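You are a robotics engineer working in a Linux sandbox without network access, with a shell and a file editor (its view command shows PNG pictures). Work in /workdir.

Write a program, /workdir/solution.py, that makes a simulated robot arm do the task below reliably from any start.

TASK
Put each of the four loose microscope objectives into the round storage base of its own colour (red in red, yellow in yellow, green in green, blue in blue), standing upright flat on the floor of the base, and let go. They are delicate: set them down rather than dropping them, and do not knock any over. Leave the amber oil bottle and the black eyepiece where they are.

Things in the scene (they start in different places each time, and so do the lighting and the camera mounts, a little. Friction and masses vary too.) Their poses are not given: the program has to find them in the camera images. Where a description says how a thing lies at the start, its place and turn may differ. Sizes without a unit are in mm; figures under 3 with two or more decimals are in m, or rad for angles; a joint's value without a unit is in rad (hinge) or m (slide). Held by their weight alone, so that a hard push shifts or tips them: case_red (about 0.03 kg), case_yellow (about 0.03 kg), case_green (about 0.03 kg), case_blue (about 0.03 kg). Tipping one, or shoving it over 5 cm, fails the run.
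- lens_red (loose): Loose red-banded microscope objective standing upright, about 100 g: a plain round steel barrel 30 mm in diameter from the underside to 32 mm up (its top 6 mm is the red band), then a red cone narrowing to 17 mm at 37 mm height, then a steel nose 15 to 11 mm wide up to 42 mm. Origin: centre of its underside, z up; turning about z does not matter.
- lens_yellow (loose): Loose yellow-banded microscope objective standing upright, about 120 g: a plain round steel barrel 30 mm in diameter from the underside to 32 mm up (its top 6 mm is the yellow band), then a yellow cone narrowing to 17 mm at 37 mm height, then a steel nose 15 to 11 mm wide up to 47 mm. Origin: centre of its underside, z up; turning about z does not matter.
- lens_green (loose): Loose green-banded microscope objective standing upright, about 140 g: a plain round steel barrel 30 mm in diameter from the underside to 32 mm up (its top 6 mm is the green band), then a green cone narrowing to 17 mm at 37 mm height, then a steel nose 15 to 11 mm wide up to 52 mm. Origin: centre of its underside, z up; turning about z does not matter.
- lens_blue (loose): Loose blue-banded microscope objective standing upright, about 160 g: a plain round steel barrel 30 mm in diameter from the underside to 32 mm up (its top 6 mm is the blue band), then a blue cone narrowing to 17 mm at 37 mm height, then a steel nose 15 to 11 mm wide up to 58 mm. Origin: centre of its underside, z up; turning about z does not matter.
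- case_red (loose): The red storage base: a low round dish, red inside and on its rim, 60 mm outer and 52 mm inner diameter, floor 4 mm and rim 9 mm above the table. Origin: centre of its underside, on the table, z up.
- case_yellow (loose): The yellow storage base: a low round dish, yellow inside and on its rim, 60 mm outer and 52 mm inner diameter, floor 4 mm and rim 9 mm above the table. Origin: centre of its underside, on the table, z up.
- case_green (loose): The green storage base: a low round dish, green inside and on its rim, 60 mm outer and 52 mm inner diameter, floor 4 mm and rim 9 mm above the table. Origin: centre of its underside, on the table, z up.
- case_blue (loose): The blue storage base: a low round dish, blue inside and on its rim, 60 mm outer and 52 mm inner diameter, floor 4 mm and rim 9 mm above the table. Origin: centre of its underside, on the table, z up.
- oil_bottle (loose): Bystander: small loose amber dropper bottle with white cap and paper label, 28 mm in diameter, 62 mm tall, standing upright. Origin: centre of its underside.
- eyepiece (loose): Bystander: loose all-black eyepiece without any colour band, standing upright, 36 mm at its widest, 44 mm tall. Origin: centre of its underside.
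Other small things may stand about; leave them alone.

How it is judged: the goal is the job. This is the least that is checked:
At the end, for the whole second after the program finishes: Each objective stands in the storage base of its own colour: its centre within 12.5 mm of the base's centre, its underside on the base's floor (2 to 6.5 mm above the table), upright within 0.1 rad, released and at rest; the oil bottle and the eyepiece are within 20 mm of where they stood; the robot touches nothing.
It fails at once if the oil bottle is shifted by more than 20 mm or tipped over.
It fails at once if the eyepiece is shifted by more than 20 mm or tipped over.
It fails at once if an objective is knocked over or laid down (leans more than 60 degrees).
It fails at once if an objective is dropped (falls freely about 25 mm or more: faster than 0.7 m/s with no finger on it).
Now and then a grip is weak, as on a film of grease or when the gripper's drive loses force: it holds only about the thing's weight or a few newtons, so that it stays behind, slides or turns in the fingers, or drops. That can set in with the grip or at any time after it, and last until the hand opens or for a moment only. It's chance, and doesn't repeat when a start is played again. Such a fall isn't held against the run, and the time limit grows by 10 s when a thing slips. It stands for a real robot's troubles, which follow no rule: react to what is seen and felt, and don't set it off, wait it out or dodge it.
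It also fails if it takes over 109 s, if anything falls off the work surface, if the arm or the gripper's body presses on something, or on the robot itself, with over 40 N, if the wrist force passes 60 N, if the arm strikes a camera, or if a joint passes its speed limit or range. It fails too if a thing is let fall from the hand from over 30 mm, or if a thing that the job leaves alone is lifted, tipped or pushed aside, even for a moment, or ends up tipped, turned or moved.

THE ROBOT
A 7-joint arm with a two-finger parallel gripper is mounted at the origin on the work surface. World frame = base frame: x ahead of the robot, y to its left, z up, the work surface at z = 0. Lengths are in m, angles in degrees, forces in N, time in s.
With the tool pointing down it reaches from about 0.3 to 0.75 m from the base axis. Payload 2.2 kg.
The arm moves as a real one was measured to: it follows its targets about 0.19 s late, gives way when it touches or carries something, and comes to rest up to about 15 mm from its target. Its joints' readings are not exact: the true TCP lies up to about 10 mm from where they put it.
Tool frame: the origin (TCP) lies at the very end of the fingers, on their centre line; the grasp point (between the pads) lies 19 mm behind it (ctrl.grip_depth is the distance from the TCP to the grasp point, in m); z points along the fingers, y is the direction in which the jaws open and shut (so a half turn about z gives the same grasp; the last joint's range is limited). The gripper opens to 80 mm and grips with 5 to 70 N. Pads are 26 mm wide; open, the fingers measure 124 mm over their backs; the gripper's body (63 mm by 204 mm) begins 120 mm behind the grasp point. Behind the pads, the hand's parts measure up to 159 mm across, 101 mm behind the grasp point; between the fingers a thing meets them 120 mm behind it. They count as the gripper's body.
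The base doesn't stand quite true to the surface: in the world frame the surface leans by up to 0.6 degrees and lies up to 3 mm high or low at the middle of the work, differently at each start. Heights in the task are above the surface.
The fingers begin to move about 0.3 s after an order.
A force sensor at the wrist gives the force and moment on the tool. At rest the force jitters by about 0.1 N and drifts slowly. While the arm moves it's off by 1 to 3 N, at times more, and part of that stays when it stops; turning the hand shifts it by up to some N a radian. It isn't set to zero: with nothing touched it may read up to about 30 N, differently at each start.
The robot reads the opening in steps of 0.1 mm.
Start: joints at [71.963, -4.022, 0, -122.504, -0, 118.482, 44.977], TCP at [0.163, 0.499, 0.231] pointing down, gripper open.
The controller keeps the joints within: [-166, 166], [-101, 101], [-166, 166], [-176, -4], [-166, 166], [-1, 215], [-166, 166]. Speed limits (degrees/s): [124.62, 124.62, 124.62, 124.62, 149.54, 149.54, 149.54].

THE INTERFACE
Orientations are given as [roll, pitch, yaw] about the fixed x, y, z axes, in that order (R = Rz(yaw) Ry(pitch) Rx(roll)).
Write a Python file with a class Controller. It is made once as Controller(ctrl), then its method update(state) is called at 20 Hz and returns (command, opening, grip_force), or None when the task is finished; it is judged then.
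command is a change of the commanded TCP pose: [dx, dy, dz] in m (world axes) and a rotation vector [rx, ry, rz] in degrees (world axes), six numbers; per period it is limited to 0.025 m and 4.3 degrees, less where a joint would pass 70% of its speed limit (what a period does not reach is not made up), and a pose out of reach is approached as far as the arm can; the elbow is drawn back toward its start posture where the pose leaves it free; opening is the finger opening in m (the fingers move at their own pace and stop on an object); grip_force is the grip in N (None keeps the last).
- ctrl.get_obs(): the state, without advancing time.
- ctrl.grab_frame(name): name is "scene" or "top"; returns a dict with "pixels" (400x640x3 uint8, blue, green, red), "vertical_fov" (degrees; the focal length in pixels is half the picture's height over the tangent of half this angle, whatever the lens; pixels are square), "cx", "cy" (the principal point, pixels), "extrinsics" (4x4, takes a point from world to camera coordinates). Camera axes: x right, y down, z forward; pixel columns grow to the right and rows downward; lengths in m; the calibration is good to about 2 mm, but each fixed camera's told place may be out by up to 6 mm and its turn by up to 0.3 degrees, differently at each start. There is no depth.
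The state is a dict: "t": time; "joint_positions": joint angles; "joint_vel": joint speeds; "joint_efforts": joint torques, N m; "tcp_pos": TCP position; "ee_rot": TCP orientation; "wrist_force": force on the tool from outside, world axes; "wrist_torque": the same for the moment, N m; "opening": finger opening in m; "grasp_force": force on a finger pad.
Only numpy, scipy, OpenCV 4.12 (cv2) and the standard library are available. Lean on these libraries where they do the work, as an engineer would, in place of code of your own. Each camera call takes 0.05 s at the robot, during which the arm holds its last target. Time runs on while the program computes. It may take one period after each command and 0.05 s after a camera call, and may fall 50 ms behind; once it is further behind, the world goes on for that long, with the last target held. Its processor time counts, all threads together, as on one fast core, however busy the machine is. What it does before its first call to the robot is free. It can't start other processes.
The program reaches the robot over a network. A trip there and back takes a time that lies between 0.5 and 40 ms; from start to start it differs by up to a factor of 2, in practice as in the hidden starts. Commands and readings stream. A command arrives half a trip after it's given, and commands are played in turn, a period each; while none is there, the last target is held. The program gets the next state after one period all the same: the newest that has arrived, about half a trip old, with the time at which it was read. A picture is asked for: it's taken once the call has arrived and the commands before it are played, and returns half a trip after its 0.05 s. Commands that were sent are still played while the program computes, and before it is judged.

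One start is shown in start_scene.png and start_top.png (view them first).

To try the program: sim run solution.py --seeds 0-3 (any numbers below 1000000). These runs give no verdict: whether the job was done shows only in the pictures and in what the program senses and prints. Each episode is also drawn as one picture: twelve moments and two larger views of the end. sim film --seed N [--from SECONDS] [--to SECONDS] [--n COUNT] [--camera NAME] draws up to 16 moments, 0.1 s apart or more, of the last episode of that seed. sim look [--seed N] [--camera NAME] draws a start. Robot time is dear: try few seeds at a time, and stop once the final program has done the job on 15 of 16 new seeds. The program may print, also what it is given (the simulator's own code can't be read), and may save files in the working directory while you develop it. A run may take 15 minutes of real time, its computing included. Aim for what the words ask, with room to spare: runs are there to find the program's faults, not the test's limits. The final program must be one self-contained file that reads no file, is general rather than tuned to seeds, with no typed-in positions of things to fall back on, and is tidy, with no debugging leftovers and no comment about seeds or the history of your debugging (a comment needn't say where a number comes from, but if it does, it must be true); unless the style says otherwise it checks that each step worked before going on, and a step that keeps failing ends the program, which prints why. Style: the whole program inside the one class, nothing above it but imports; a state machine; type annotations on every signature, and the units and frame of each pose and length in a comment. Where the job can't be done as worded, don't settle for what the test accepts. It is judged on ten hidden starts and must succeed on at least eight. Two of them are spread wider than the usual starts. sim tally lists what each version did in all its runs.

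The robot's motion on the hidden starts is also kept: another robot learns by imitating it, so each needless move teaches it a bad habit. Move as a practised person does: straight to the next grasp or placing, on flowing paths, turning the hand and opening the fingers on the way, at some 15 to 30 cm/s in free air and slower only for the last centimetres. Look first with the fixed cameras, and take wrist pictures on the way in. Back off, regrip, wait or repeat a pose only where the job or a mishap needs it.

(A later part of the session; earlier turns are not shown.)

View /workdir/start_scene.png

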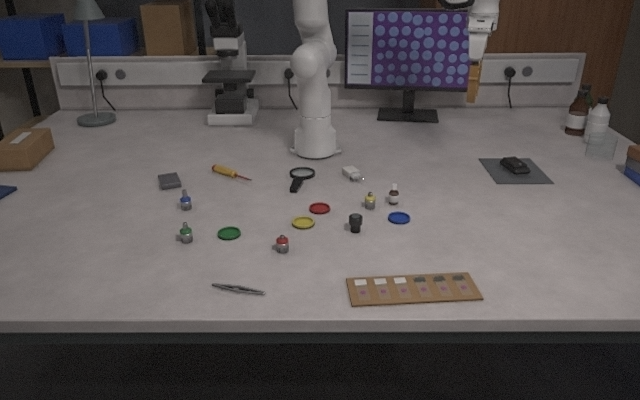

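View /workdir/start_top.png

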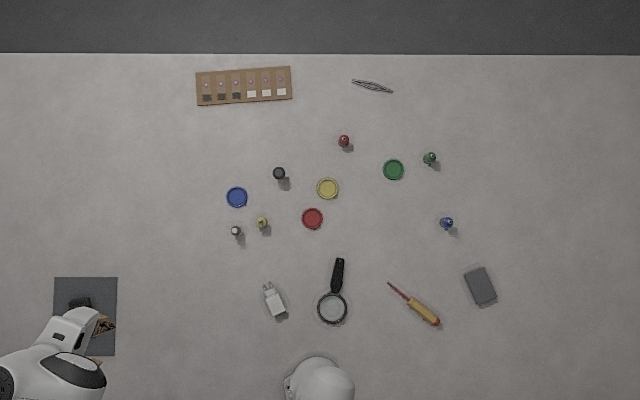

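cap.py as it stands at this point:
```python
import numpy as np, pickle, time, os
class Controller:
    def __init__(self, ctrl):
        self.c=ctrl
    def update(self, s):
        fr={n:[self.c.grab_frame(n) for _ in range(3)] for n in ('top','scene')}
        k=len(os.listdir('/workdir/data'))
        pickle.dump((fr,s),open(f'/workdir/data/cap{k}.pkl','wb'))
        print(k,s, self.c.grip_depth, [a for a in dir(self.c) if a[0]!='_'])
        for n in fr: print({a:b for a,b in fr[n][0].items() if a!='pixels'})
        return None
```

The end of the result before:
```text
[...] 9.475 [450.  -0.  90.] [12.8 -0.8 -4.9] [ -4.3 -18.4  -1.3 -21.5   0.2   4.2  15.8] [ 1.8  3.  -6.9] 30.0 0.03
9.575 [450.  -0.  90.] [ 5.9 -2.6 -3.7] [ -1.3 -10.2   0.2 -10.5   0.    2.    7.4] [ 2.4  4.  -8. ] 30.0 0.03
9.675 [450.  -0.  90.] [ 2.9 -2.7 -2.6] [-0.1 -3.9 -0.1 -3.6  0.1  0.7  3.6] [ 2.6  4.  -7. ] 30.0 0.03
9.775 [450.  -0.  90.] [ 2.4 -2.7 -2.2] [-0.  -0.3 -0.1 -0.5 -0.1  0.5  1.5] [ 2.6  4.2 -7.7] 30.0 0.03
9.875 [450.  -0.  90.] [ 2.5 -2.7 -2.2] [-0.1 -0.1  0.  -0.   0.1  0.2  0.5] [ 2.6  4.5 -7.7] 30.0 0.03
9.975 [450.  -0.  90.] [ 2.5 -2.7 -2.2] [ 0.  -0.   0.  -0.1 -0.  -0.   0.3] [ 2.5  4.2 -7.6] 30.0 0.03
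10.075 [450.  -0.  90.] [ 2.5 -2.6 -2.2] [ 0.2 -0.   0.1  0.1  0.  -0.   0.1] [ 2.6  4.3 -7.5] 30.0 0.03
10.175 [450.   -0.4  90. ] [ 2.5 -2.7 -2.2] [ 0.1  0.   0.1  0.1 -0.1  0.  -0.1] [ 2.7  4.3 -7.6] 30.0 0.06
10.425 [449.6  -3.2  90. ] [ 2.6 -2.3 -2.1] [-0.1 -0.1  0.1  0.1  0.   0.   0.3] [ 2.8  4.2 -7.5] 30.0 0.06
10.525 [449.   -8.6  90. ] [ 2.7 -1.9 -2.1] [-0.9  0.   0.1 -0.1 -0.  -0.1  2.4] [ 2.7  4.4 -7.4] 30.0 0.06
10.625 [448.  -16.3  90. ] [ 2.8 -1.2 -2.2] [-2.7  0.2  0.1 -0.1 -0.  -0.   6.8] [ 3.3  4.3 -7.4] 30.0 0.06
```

```bash
cd /workdir; mkdir -p looks; time (for s in $(seq 10 45); do p=$(sim look --seed $s --camera top | awk '{print $2}'); mv $p looks/top_$s.png; done); cat > v3.py <<'E'
import cv2,numpy as np
L=[cv2.imread(f'looks/top_{s}.png')[100:290,140:500] for s in range(10,46)]
print(L[0].shape)
cv2.imwrite('pics/T.png',np.vstack([np.hstack(L[i:i+5]) for i in range(0,35,5)]))
E
python3 v3.py
```

View /workdir/pics/T.png

```text
(190, 360, 3)

real	1m0.525s
user	0m1.013s
sys	0m0.237s
```

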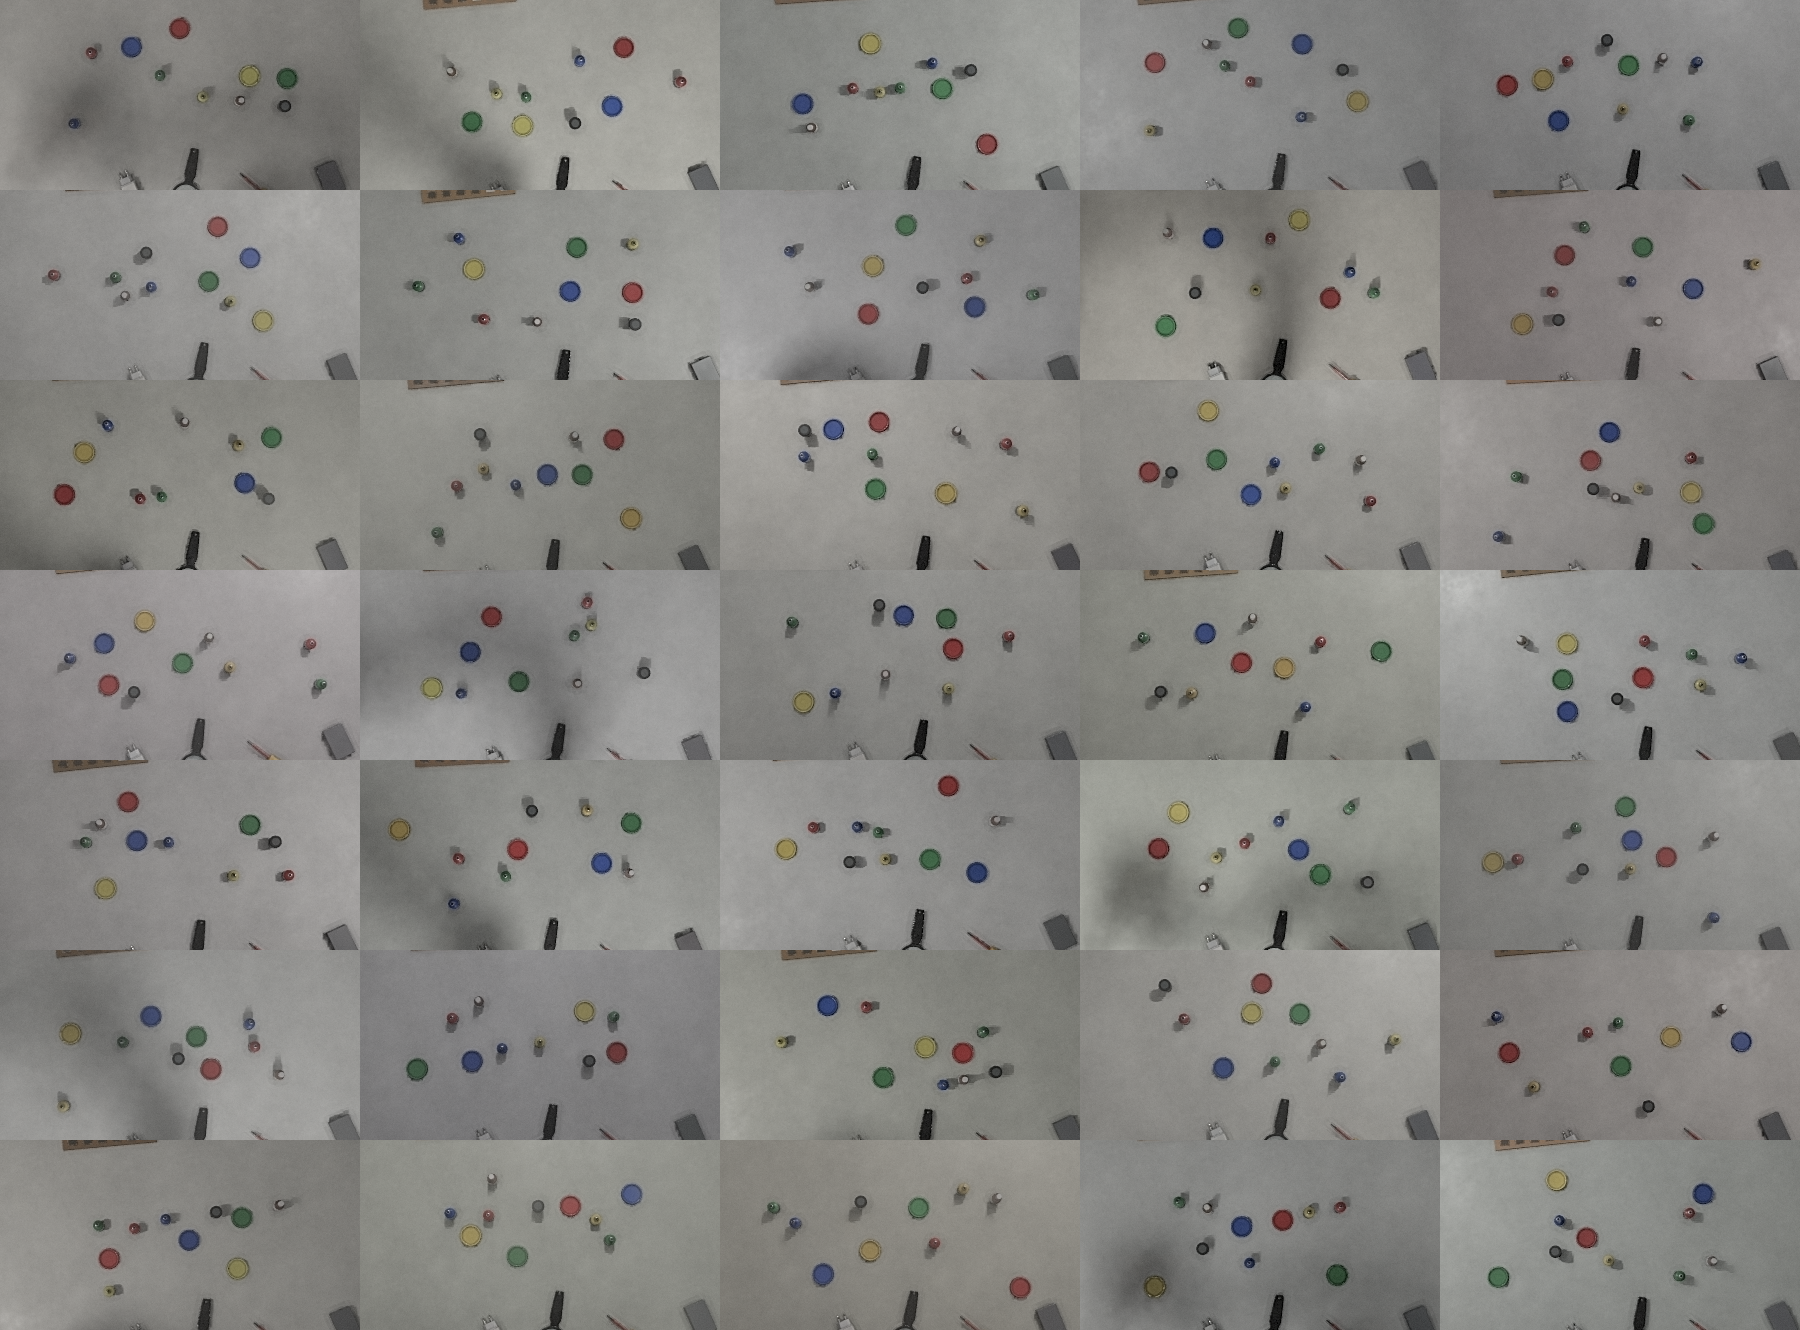

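```bash
cd /workdir; cat > cap.py <<'E'
import pickle
class Controller:
    def __init__(self, ctrl):
        self.c=ctrl
    def update(self, s):
        fr={n:[self.c.grab_frame(n) for _ in range(2)] for n in ('top','scene')}
        pickle.dump((fr,s),open(f"/workdir/data/cap{int(abs(fr['top'][0]['extrinsics'][0,3])*1e6)+100}.pkl",'wb'))
E
sim run cap.py --seeds 13,15,18,21,24,26,29,35,39,41,43,12 | tail -3; cat > v4.py <<'E'
import pickle,cv2,numpy as np,glob
L=[]
for p in sorted(glob.glob('data/cap*'))[:]:
    fr,s=pickle.load(open(p,'rb'))
    L.append(np.vstack([fr['top'][0]['pixels'][115:260,170:470],fr['scene'][0]['pixels'][175:260,170:470]]))
print(len(L))
for k in (0,1):
  cv2.imwrite(f'pics/z{k}.png',cv2.resize(np.vstack([np.hstack(L[9*k+i:9*k+i+3]) for i in (0,3,6)]),None,fx=2.2,fy=2.2,interpolation=cv2.INTER_CUBIC))
a,b=[f['pixels'].astype(float) for f in fr['top']];print((a-b).std((0,1))/1.41)
E
python3 v4.py
```

View /workdir/pics/z1.png

```text
seed 12: ran (1.65 s)
  peaks (forces smoothed over 0.04 s; joint_speed as a share of its limit): {'wrist_N': 0.04, 'joint_speed': 0.0}
12 run
20
[1.88580181 1.88813269 1.88527716]
```

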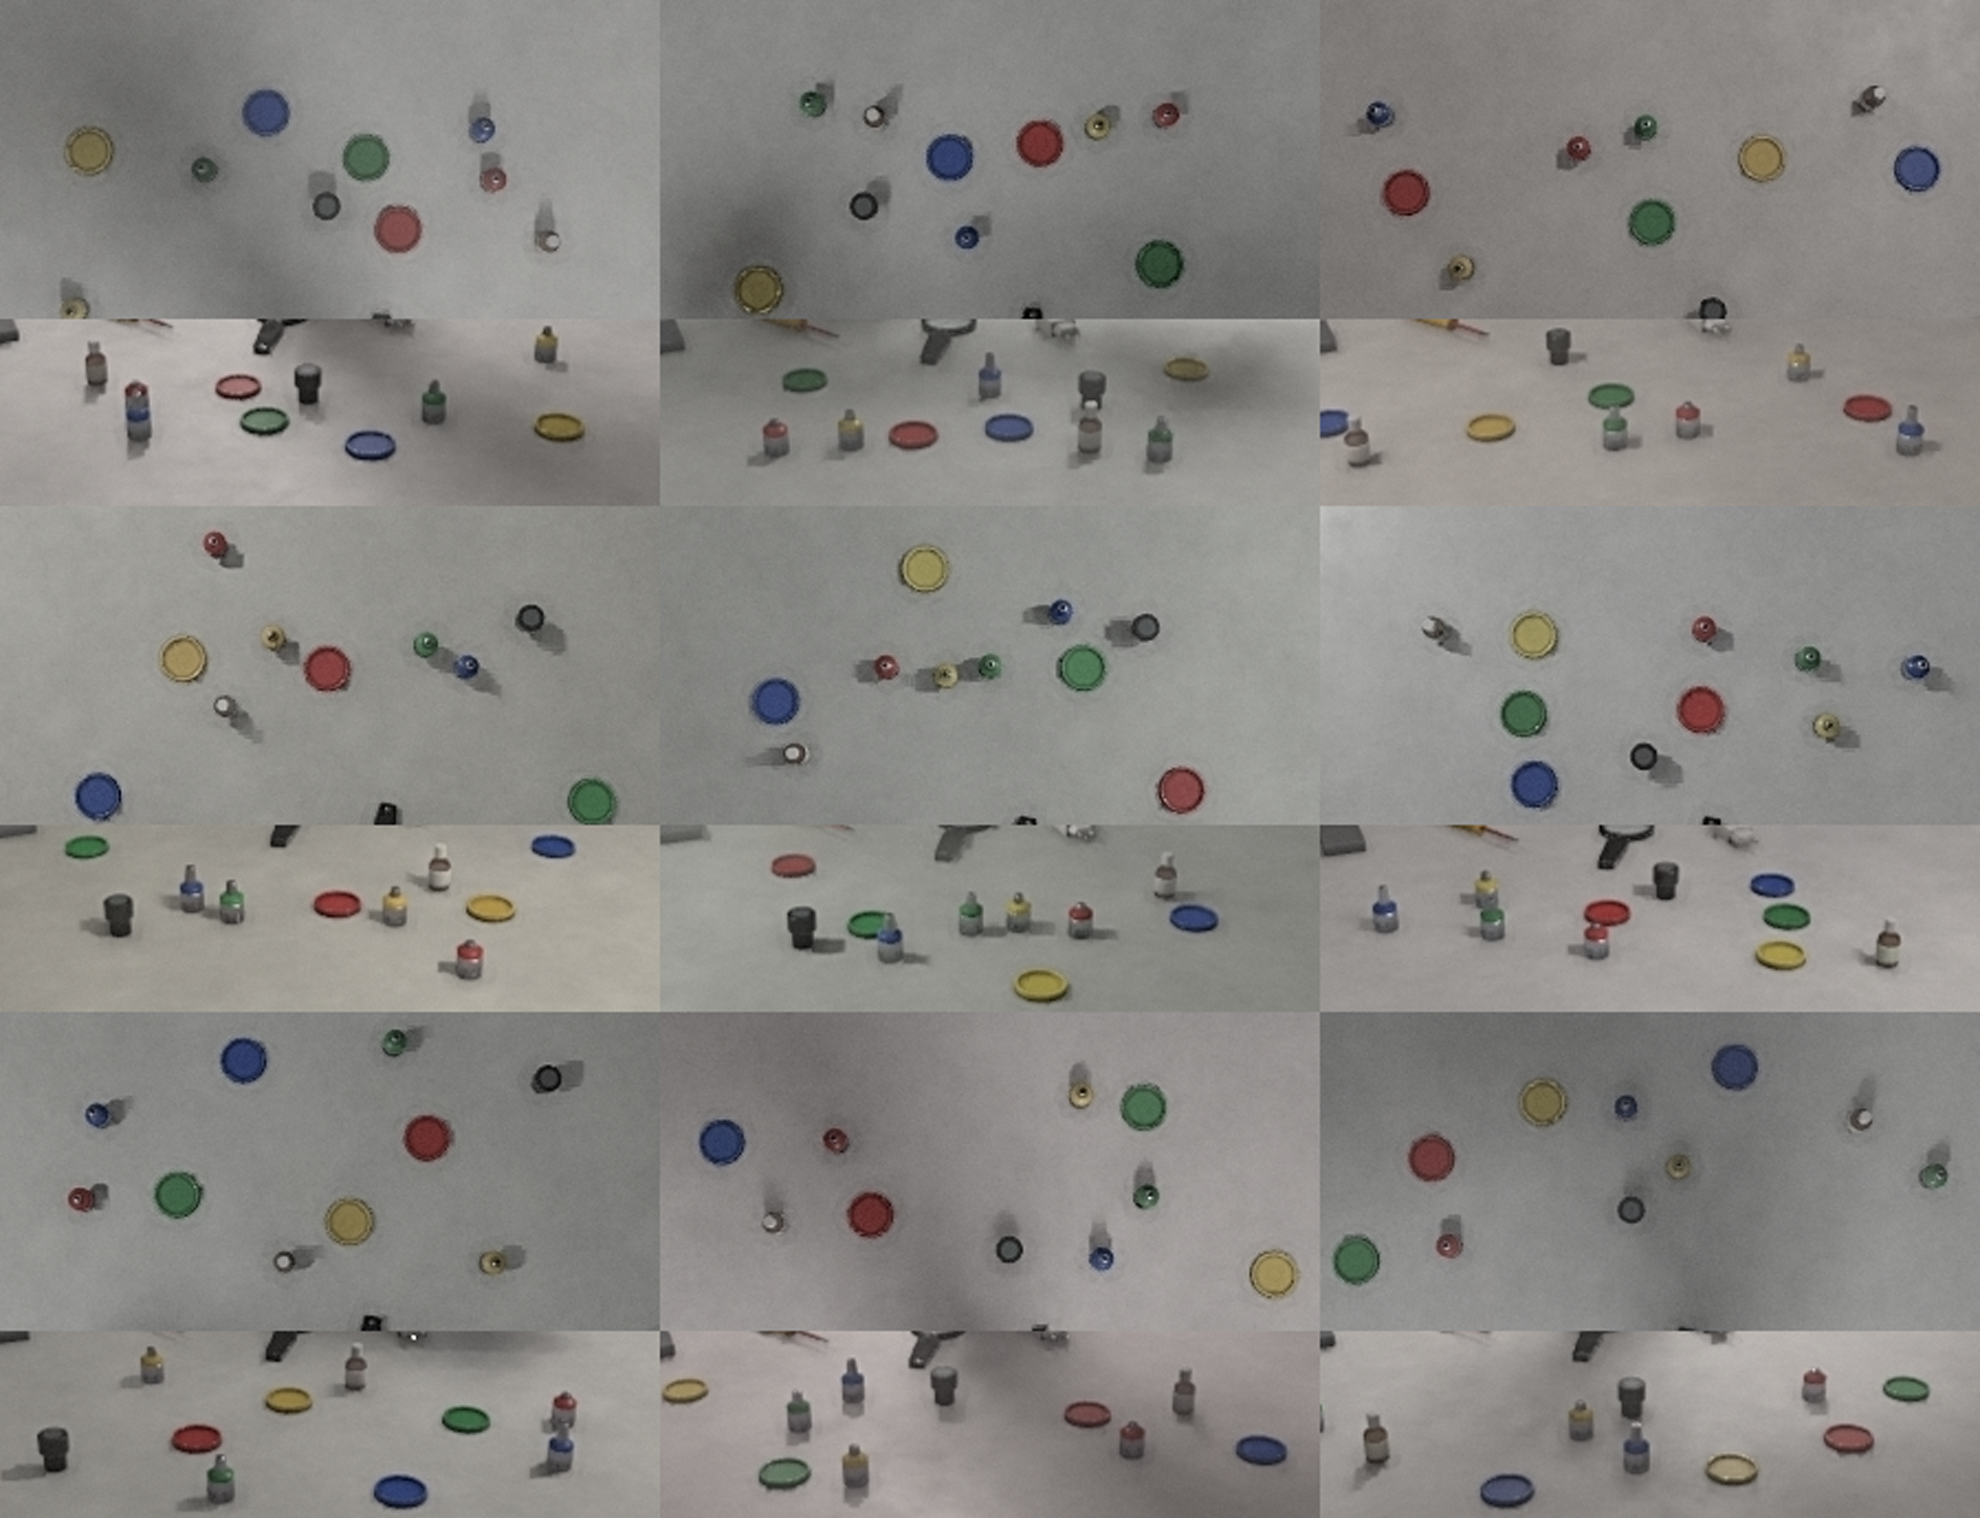

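```bash
cd /workdir; cat > p1.py <<'E'
import pickle,cv2,numpy as np,glob,time
np.set_printoptions(linewidth=200,suppress=True,precision=2)
def flat(px):
    bg=cv2.resize(cv2.GaussianBlur(cv2.medianBlur(cv2.resize(px,None,fx=.25,fy=.25,interpolation=cv2.INTER_AREA),15).astype(np.float32),(0,0),1),px.shape[1::-1])
    return px.astype(np.float32)/np.maximum(bg,20)
def ring(g,radii,n=16):
    out=[]
    for a in np.arange(n)*2*np.pi/n:
        out.append([cv2.warpAffine(g,np.float32([[1,0,-r*np.cos(a)],[0,1,-r*np.sin(a)]]),g.shape[::-1],borderValue=1) for r in radii])
    return np.array(out)
if __name__=='__main__':
  ims=[pickle.load(open(p,'rb'))[0]['top'][0]['pixels'] for p in sorted(glob.glob('data/cap*'))]+[cv2.imread(p) for p in sorted(glob.glob('looks/top*'))]
  L=[]
  for px in ims:
    f=flat(px)[110:270,150:490]
    hsv=cv2.cvtColor(cv2.GaussianBlur(f,(0,0),.7),cv2.COLOR_BGR2HSV); ch=hsv[...,1]*hsv[...,2]
    n,lab,st,c=cv2.connectedComponentsWithStats((ch>.1).astype(np.uint8))
    info=sorted((int(np.median(hsv[...,0][lab==i])),st[i,4],round(float(np.percentile(ch[lab==i],75)),2)) for i in range(1,n) if st[i,4]>15)
    g=cv2.GaussianBlur(f.mean(2),(0,0),.6)
    known=cv2.dilate(np.isin(lab,[i for i in range(1,n) if st[i,4]>50]).astype(np.uint8),np.ones((7,7)))>0
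    r=ring(g,[3,4,5,6,8.5])
    b=np.sort(cv2.GaussianBlur(g,(0,0),1)-r[:,:3].min(1),0)[2:8].mean(0)
    e=np.sort(r[:,4]-r[:,2:4].min(1),0)[1:5].mean(0)
    vis=px[110:270,150:490].copy();o=[]
    for m,col in((b,(0,255,255)),(e,(0,0,255))):
        m=m.copy();m[known]=-1
        for k in range(2):
            _,v,_,p=cv2.minMaxLoc(m);o.append(v);cv2.circle(m,p,10,-1,-1)
            if k==0:cv2.circle(vis,p,10,col,1)
    L.append(vis);print(np.array(o),' '.join(f'{a}/{b}/{c}' for a,b,c in info))
  cv2.imwrite('pics/T.png',np.vstack([np.hstack(L[i:i+6]) for i in range(0,54,6)]))
E
python3 p1.py
```

View /workdir/pics/T.png

```text
[0.5  0.2  0.47 0.33] 45/111/0.21 45/406/0.41 130/314/0.21 131/51/0.14 226/400/0.4 227/98/0.19 358/389/0.35 359/101/0.2
[0.52 0.2  0.35 0.33] 51/116/0.21 51/419/0.38 132/339/0.24 137/54/0.14 226/107/0.25 227/416/0.4 356/119/0.23 358/433/0.48
[0.35 0.16 0.34 0.27] 0/401/0.43 57/95/0.18 57/390/0.37 131/283/0.19 227/77/0.16 227/376/0.33 359/104/0.21
[0.28 0.1  0.23 0.22] 45/109/0.2 45/422/0.39 132/269/0.16 134/18/0.11 227/107/0.21 228/390/0.36 355/103/0.19 357/407/0.4
[0.23 0.18 0.43 0.24] 53/105/0.17 53/388/0.35 136/358/0.29 138/69/0.16 224/117/0.27 224/429/0.53 356/101/0.18 357/396/0.4
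[0.33 0.13 0.3  0.24] 0/364/0.32 2/93/0.18 52/89/0.15 52/378/0.31 130/268/0.18 227/85/0.17 227/370/0.33
[0.32 0.15 0.42 0.22] 0/104/0.19 46/401/0.36 47/98/0.18 130/298/0.21 225/90/0.16 225/383/0.36 359/380/0.35
[0.25 0.13 0.45 0.15] 0/405/0.44 53/109/0.2 53/404/0.37 129/332/0.23 132/54/0.15 225/107/0.21 225/413/0.43 358/118/0.23
[0.46 0.18 0.43 0.37] 48/104/0.18 49/407/0.36 132/356/0.27 133/64/0.13 226/399/0.4 228/75/0.15 357/113/0.22 359/380/0.36
[0.24 0.18 0.36 0.33] 47/99/0.18 47/397/0.33 131/275/0.17 227/78/0.19 227/385/0.33 359/85/0.16 359/390/0.32
[0.46 0.23 0.48 0.36] 0/423/0.45 48/421/0.36 49/119/0.22 131/341/0.22 133/57/0.14 225/106/0.21 225/418/0.41 357/126/0.23
[0.21 0.21 0.43 0.19] 44/117/0.2 44/394/0.38 133/324/0.24 136/52/0.13 225/89/0.2 226/383/0.35 358/116/0.22 358/409/0.43
[0.43 0.21 0.42 0.22] 41/112/0.21 42/403/0.38 133/374/0.29 134/78/0.16 226/404/0.4 227/97/0.21 357/110/0.22 358/408/0.44
[0.61 0.17 0.44 0.35] 50/113/0.2 50/410/0.41 132/74/0.14 132/354/0.27 226/109/0.22 226/422/0.44 358/116/0.21 358/406/0.39
[0.22 0.18 0.47 0.4 ] 0/437/0.48 50/405/0.37 51/116/0.2 130/319/0.22 133/59/0.13 226/99/0.22 226/406/0.38 358/120/0.23
[0.48 0.21 0.47 0.3 ] 43/113/0.21 44/414/0.4 133/340/0.25 135/55/0.14 226/400/0.42 227/101/0.22 358/115/0.21 359/413/0.44
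[0.35 0.24 0.47 0.32] 0/397/0.42 46/112/0.21 48/417/0.38 132/314/0.24 134/44/0.13 223/389/0.4 224/104/0.21 358/108/0.21
[0.4  0.19 0.42 0.28] 0/397/0.38 46/100/0.18 47/400/0.36 130/28/0.12 130/327/0.23 228/353/0.29 229/66/0.14 358/104/0.19
[0.28 0.19 0.47 0.4 ] 48/107/0.2 48/411/0.38 133/335/0.25 134/75/0.14 226/103/0.19 226/429/0.45 358/115/0.22 358/405/0.44
[0.23 0.13 0.3  0.26] 41/97/0.16 42/419/0.38 134/289/0.19 227/67/0.14 227/363/0.3 357/88/0.15 358/388/0.38
[0.51 0.25 0.46 0.22] 56/393/0.36 57/104/0.19 134/320/0.23 139/20/0.12 226/395/0.4 227/77/0.19 357/100/0.19 359/390/0.4
[0.39 0.21 0.42 0.42] 56/100/0.19 56/387/0.35 134/335/0.26 135/53/0.14 225/424/0.47 226/113/0.25 357/105/0.19 358/387/0.39
[0.61 0.18 0.44 0.36] 50/113/0.2 50/412/0.41 132/74/0.14 132/354/0.27 226/107/0.22 226/422/0.44 357/116/0.21 358/404/0.39
[0.33 0.15 0.41 0.22] 46/401/0.36 47/98/0.18 130/295/0.21 225/89/0.16 225/381/0.36 358/103/0.19 359/379/0.35
[0.32 0.17 0.43 0.24] 2/427/0.46 44/113/0.2 44/414/0.4 130/342/0.27 132/73/0.13 224/417/0.42 225/98/0.18 358/121/0.24
[0.33 0.14 0.31 0.23] 0/360/0.32 52/377/0.31 53/88/0.15 130/269/0.18 227/87/0.17 227/370/0.33 358/93/0.18
[0.55 0.15 0.35 0.31] 29/65/0.19 51/115/0.2 51/403/0.41 133/314/0.23 134/58/0.15 226/112/0.29 226/419/0.45 358/118/0.22 358/411/0.44
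[0.22 0.14 0.37 0.24] 0/391/0.37 45/103/0.2 46/394/0.36 129/323/0.22 132/42/0.14 226/381/0.31 228/58/0.16 359/102/0.19
[0.22 0.19 0.43 0.26] 53/104/0.17 53/388/0.35 136/357/0.29 138/69/0.16 224/120/0.26 224/429/0.53 356/101/0.18 358/396/0.4
[0.43 0.16 0.36 0.35] 1/92/0.17 1/366/0.32 44/112/0.22 44/411/0.36 133/37/0.13 134/314/0.24 225/376/0.34 227/85/0.16
[0.4  0.11 0.3  0.2 ] 45/107/0.19 46/422/0.39 135/315/0.24 137/70/0.14 227/108/0.25 227/394/0.4 356/111/0.21 357/416/0.42
[0.23 0.13 0.31 0.26] 41/95/0.16 42/418/0.38 134/286/0.19 227/67/0.13 227/362/0.3 356/89/0.15 358/389/0.37
[0.29 0.15 0.39 0.38] 45/119/0.21 45/431/0.39 134/349/0.26 136/68/0.13 226/110/0.21 226/412/0.42 357/119/0.21 358/394/0.38
[0.28 0.19 0.42 0.22] 47/114/0.2 48/398/0.39 134/334/0.25 136/61/0.13 225/425/0.49 226/115/0.24 356/113/0.2 358/393/0.39
[0.47 0.18 0.43 0.38] 48/105/0.18 49/405/0.36 132/357/0.27 133/64/0.13 226/399/0.4 228/75/0.15 357/114/0.22 359/383/0.36
[0.29 0.15 0.29 0.2 ] 1/391/0.38 43/104/0.18 44/385/0.36 132/300/0.22 133/28/0.13 226/364/0.32 227/71/0.17 358/102/0.18
[0.35 0.16 0.35 0.27] 56/391/0.37 57/96/0.18 130/286/0.19 226/377/0.33 227/78/0.16 359/104/0.2 359/400/0.43
[0.42 0.18 0.43 0.3 ] 50/109/0.19 50/414/0.38 132/296/0.21 134/24/0.12 227/110/0.2 227/389/0.4 358/115/0.22 359/414/0.47
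[0.36 0.21 0.42 0.23] 38/113/0.2 39/408/0.41 137/319/0.22 138/34/0.13 227/113/0.22 227/406/0.43 357/121/0.24 358/423/0.48
[0.21 0.19 0.46 0.41] 0/435/0.48 50/408/0.38 51/114/0.21 130/324/0.22 132/59/0.13 226/408/0.39 227/102/0.22 358/119/0.23
[0.4  0.18 0.36 0.33] 0/397/0.39 1/115/0.21 30/23/0.13 52/104/0.18 52/411/0.35 131/18/0.11 131/288/0.19 227/88/0.18 227/385/0.33
[0.26 0.2  0.41 0.35] 42/114/0.24 43/416/0.44 133/312/0.23 134/50/0.13 226/415/0.48 228/117/0.23 358/125/0.25 359/420/0.5
[0.36 0.18 0.37 0.23] 0/415/0.45 48/120/0.22 48/423/0.42 131/65/0.13 132/350/0.26 225/94/0.17 225/419/0.4 358/117/0.23
[0.6  0.3  0.41 0.28] 48/118/0.21 49/423/0.39 134/367/0.27 136/68/0.16 227/109/0.22 227/427/0.45 356/116/0.22 357/411/0.41
[0.16 0.13 0.35 0.29] 44/95/0.17 44/389/0.32 130/279/0.19 228/376/0.36 229/83/0.16 358/100/0.19 359/380/0.36
[0.24 0.19 0.37 0.33] 47/99/0.18 47/396/0.33 131/273/0.17 227/79/0.19 227/384/0.33 358/85/0.16 359/391/0.32
[0.33 0.16 0.36 0.28] 0/387/0.36 51/93/0.17 51/382/0.34 131/317/0.2 227/90/0.17 227/392/0.34 358/103/0.18
[0.57 0.21 0.45 0.36] 53/110/0.2 53/422/0.38 133/344/0.24 135/53/0.14 225/122/0.25 225/428/0.49 357/123/0.26 358/447/0.55
[0.26 0.16 0.39 0.25] 52/95/0.17 52/390/0.34 134/298/0.21 137/18/0.11 226/95/0.18 226/397/0.36 357/88/0.16 358/362/0.32
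[0.2  0.2  0.44 0.18] 43/116/0.2 43/395/0.38 133/325/0.24 135/56/0.13 226/89/0.2 226/382/0.35 358/115/0.22 359/409/0.43
[0.41 0.16 0.41 0.35] 55/101/0.18 55/401/0.32 133/288/0.19 179/106/0.2 228/83/0.18 228/378/0.33 358/397/0.39
[0.29 0.1  0.23 0.23] 45/110/0.2 45/421/0.39 132/273/0.16 134/20/0.12 227/110/0.22 228/388/0.36 356/104/0.19 357/409/0.4
[0.19 0.16 0.33 0.17] 41/97/0.17 42/414/0.36 136/320/0.23 139/52/0.14 228/425/0.41 229/95/0.22 357/110/0.2 357/413/0.41
[0.45 0.22 0.48 0.36] 0/422/0.45 48/119/0.22 48/421/0.36 130/339/0.23 133/52/0.13 225/107/0.21 225/418/0.41 358/125/0.23
[0.4  0.19 0.43 0.38] 46/110/0.21 46/409/0.42 132/323/0.22 133/36/0.13 213/48/0.13 226/94/0.17 226/402/0.41 357/107/0.2 358/404/0.42
[0.51 0.29 0.44 0.22] 45/117/0.2 45/428/0.41 132/54/0.14 133/377/0.3 225/429/0.46 227/106/0.21 357/122/0.23 359/429/0.46
```

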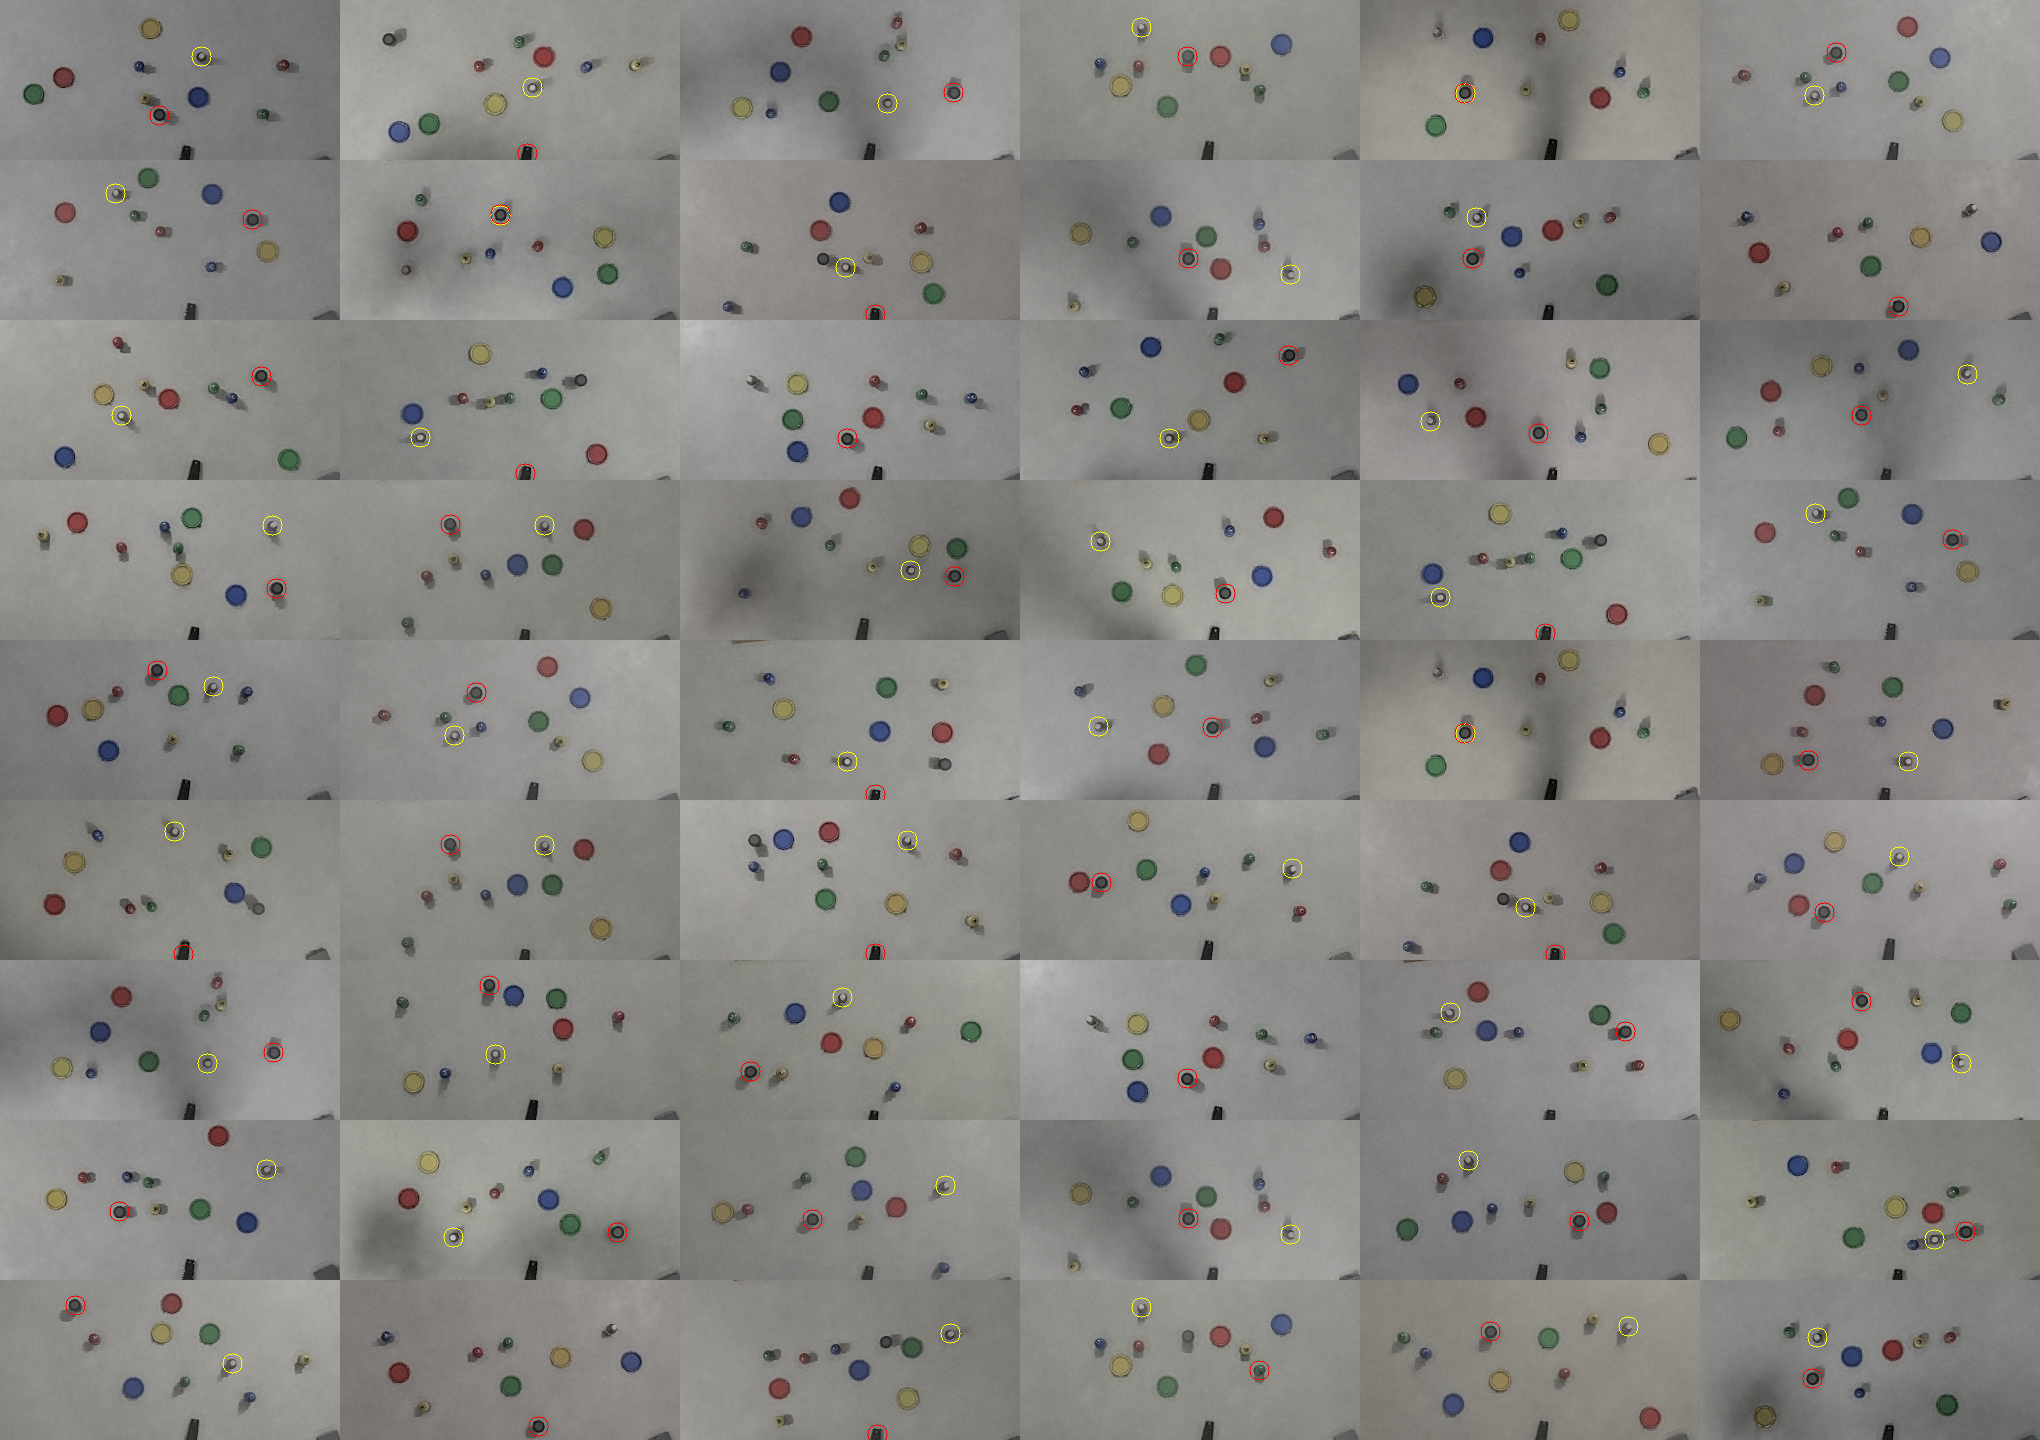

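```bash
cd /workdir; cat > p2.py <<'E'
from p1 import *
from scipy import ndimage
def proj(f,P):
    c=P@f['extrinsics'][:3,:3].T+f['extrinsics'][:3,3]; F=200/np.tan(np.radians(f['vertical_fov'])/2)
    return c[...,:2]/c[...,2:]*F+[f['cx'],f['cy']]
X,Y=np.meshgrid(np.arange(.8,.2,-.003),np.arange(.45,-.45,-.003),indexing='ij')
def warp(f,im,z):
    return cv2.remap(im,proj(f,np.stack([X,Y,0*X+z],-1)).astype(np.float32),None,cv2.INTER_LINEAR)
disc=lambda n:cv2.getStructuringElement(cv2.MORPH_ELLIPSE,(n,n))
L=[]
for p in sorted(glob.glob('data/cap*')):
    fr=pickle.load(open(p,'rb'))[0];t,s=fr['top'][0],fr['scene'][0]
    f=flat(t['pixels']);g=cv2.GaussianBlur(f.mean(2),(0,0),.6)
    ch=np.ptp(cv2.GaussianBlur(f,(0,0),.7),axis=2)
    known=warp(t,cv2.morphologyEx(cv2.morphologyEx((ch>.065).astype(np.uint8),cv2.MORPH_CLOSE,disc(5)),cv2.MORPH_OPEN,disc(7)),.02)
    known=cv2.dilate(known,disc(17))>0
    e=cv2.morphologyEx(g,cv2.MORPH_GRADIENT,disc(3))
    T=cv2.filter2D(warp(t,e,.04),-1,disc(13)/disc(13).sum())
    gs=flat(s['pixels']).mean(2)
    C=cv2.dilate(warp(s,cv2.GaussianBlur(np.clip(1-gs,0,1),(0,0),1.5),.038),disc(5))
    S=T*(C>.12);S[known]=0
    vis=warp(t,t['pixels'],.04);o=[]
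    for k in range(9):
        _,v,_,q=cv2.minMaxLoc(S);cv2.circle(S,q,15,0,-1)
        if v>.04 and q[1]<150:o.append(f'{v:.3f}/{C[q[1],q[0]]:.2f}')
        if v>.06:cv2.circle(vis,q,7,(0,0,255),1)
    print(o);L.append(vis)
cv2.imwrite('pics/T.png',cv2.resize(np.vstack([np.hstack(L[i:i+4]) for i in range(0,20,4)]),None,fx=1.6,fy=1.6))
E
python3 p2.py
```

View /workdir/pics/T.png

```text
['0.304/0.57', '0.276/0.62', '0.104/0.34']
['0.259/0.27', '0.229/0.61']
['0.243/0.46', '0.202/0.32']
['0.189/0.52', '0.150/0.65']
['0.277/0.30', '0.182/0.44']
['0.212/0.43', '0.184/0.60', '0.072/0.12']
['0.219/0.48', '0.204/0.67']
['0.275/0.42', '0.185/0.50', '0.061/0.13', '0.058/0.60', '0.058/0.13']
['0.260/0.40', '0.228/0.55', '0.068/0.13']
['0.214/0.44', '0.184/0.48', '0.180/0.54']
['0.277/0.42', '0.268/0.49']
['0.241/0.38', '0.098/0.41', '0.068/0.21', '0.051/0.44']
['0.259/0.59', '0.251/0.34']
['0.313/0.25', '0.218/0.63', '0.093/0.17']
['0.287/0.51', '0.218/0.30', '0.074/0.38', '0.073/0.23']
['0.283/0.43', '0.260/0.62']
['0.262/0.57', '0.221/0.48']
['0.232/0.51', '0.231/0.39']
['0.251/0.58', '0.212/0.43']
['0.203/0.53', '0.190/0.66', '0.164/0.44']
```

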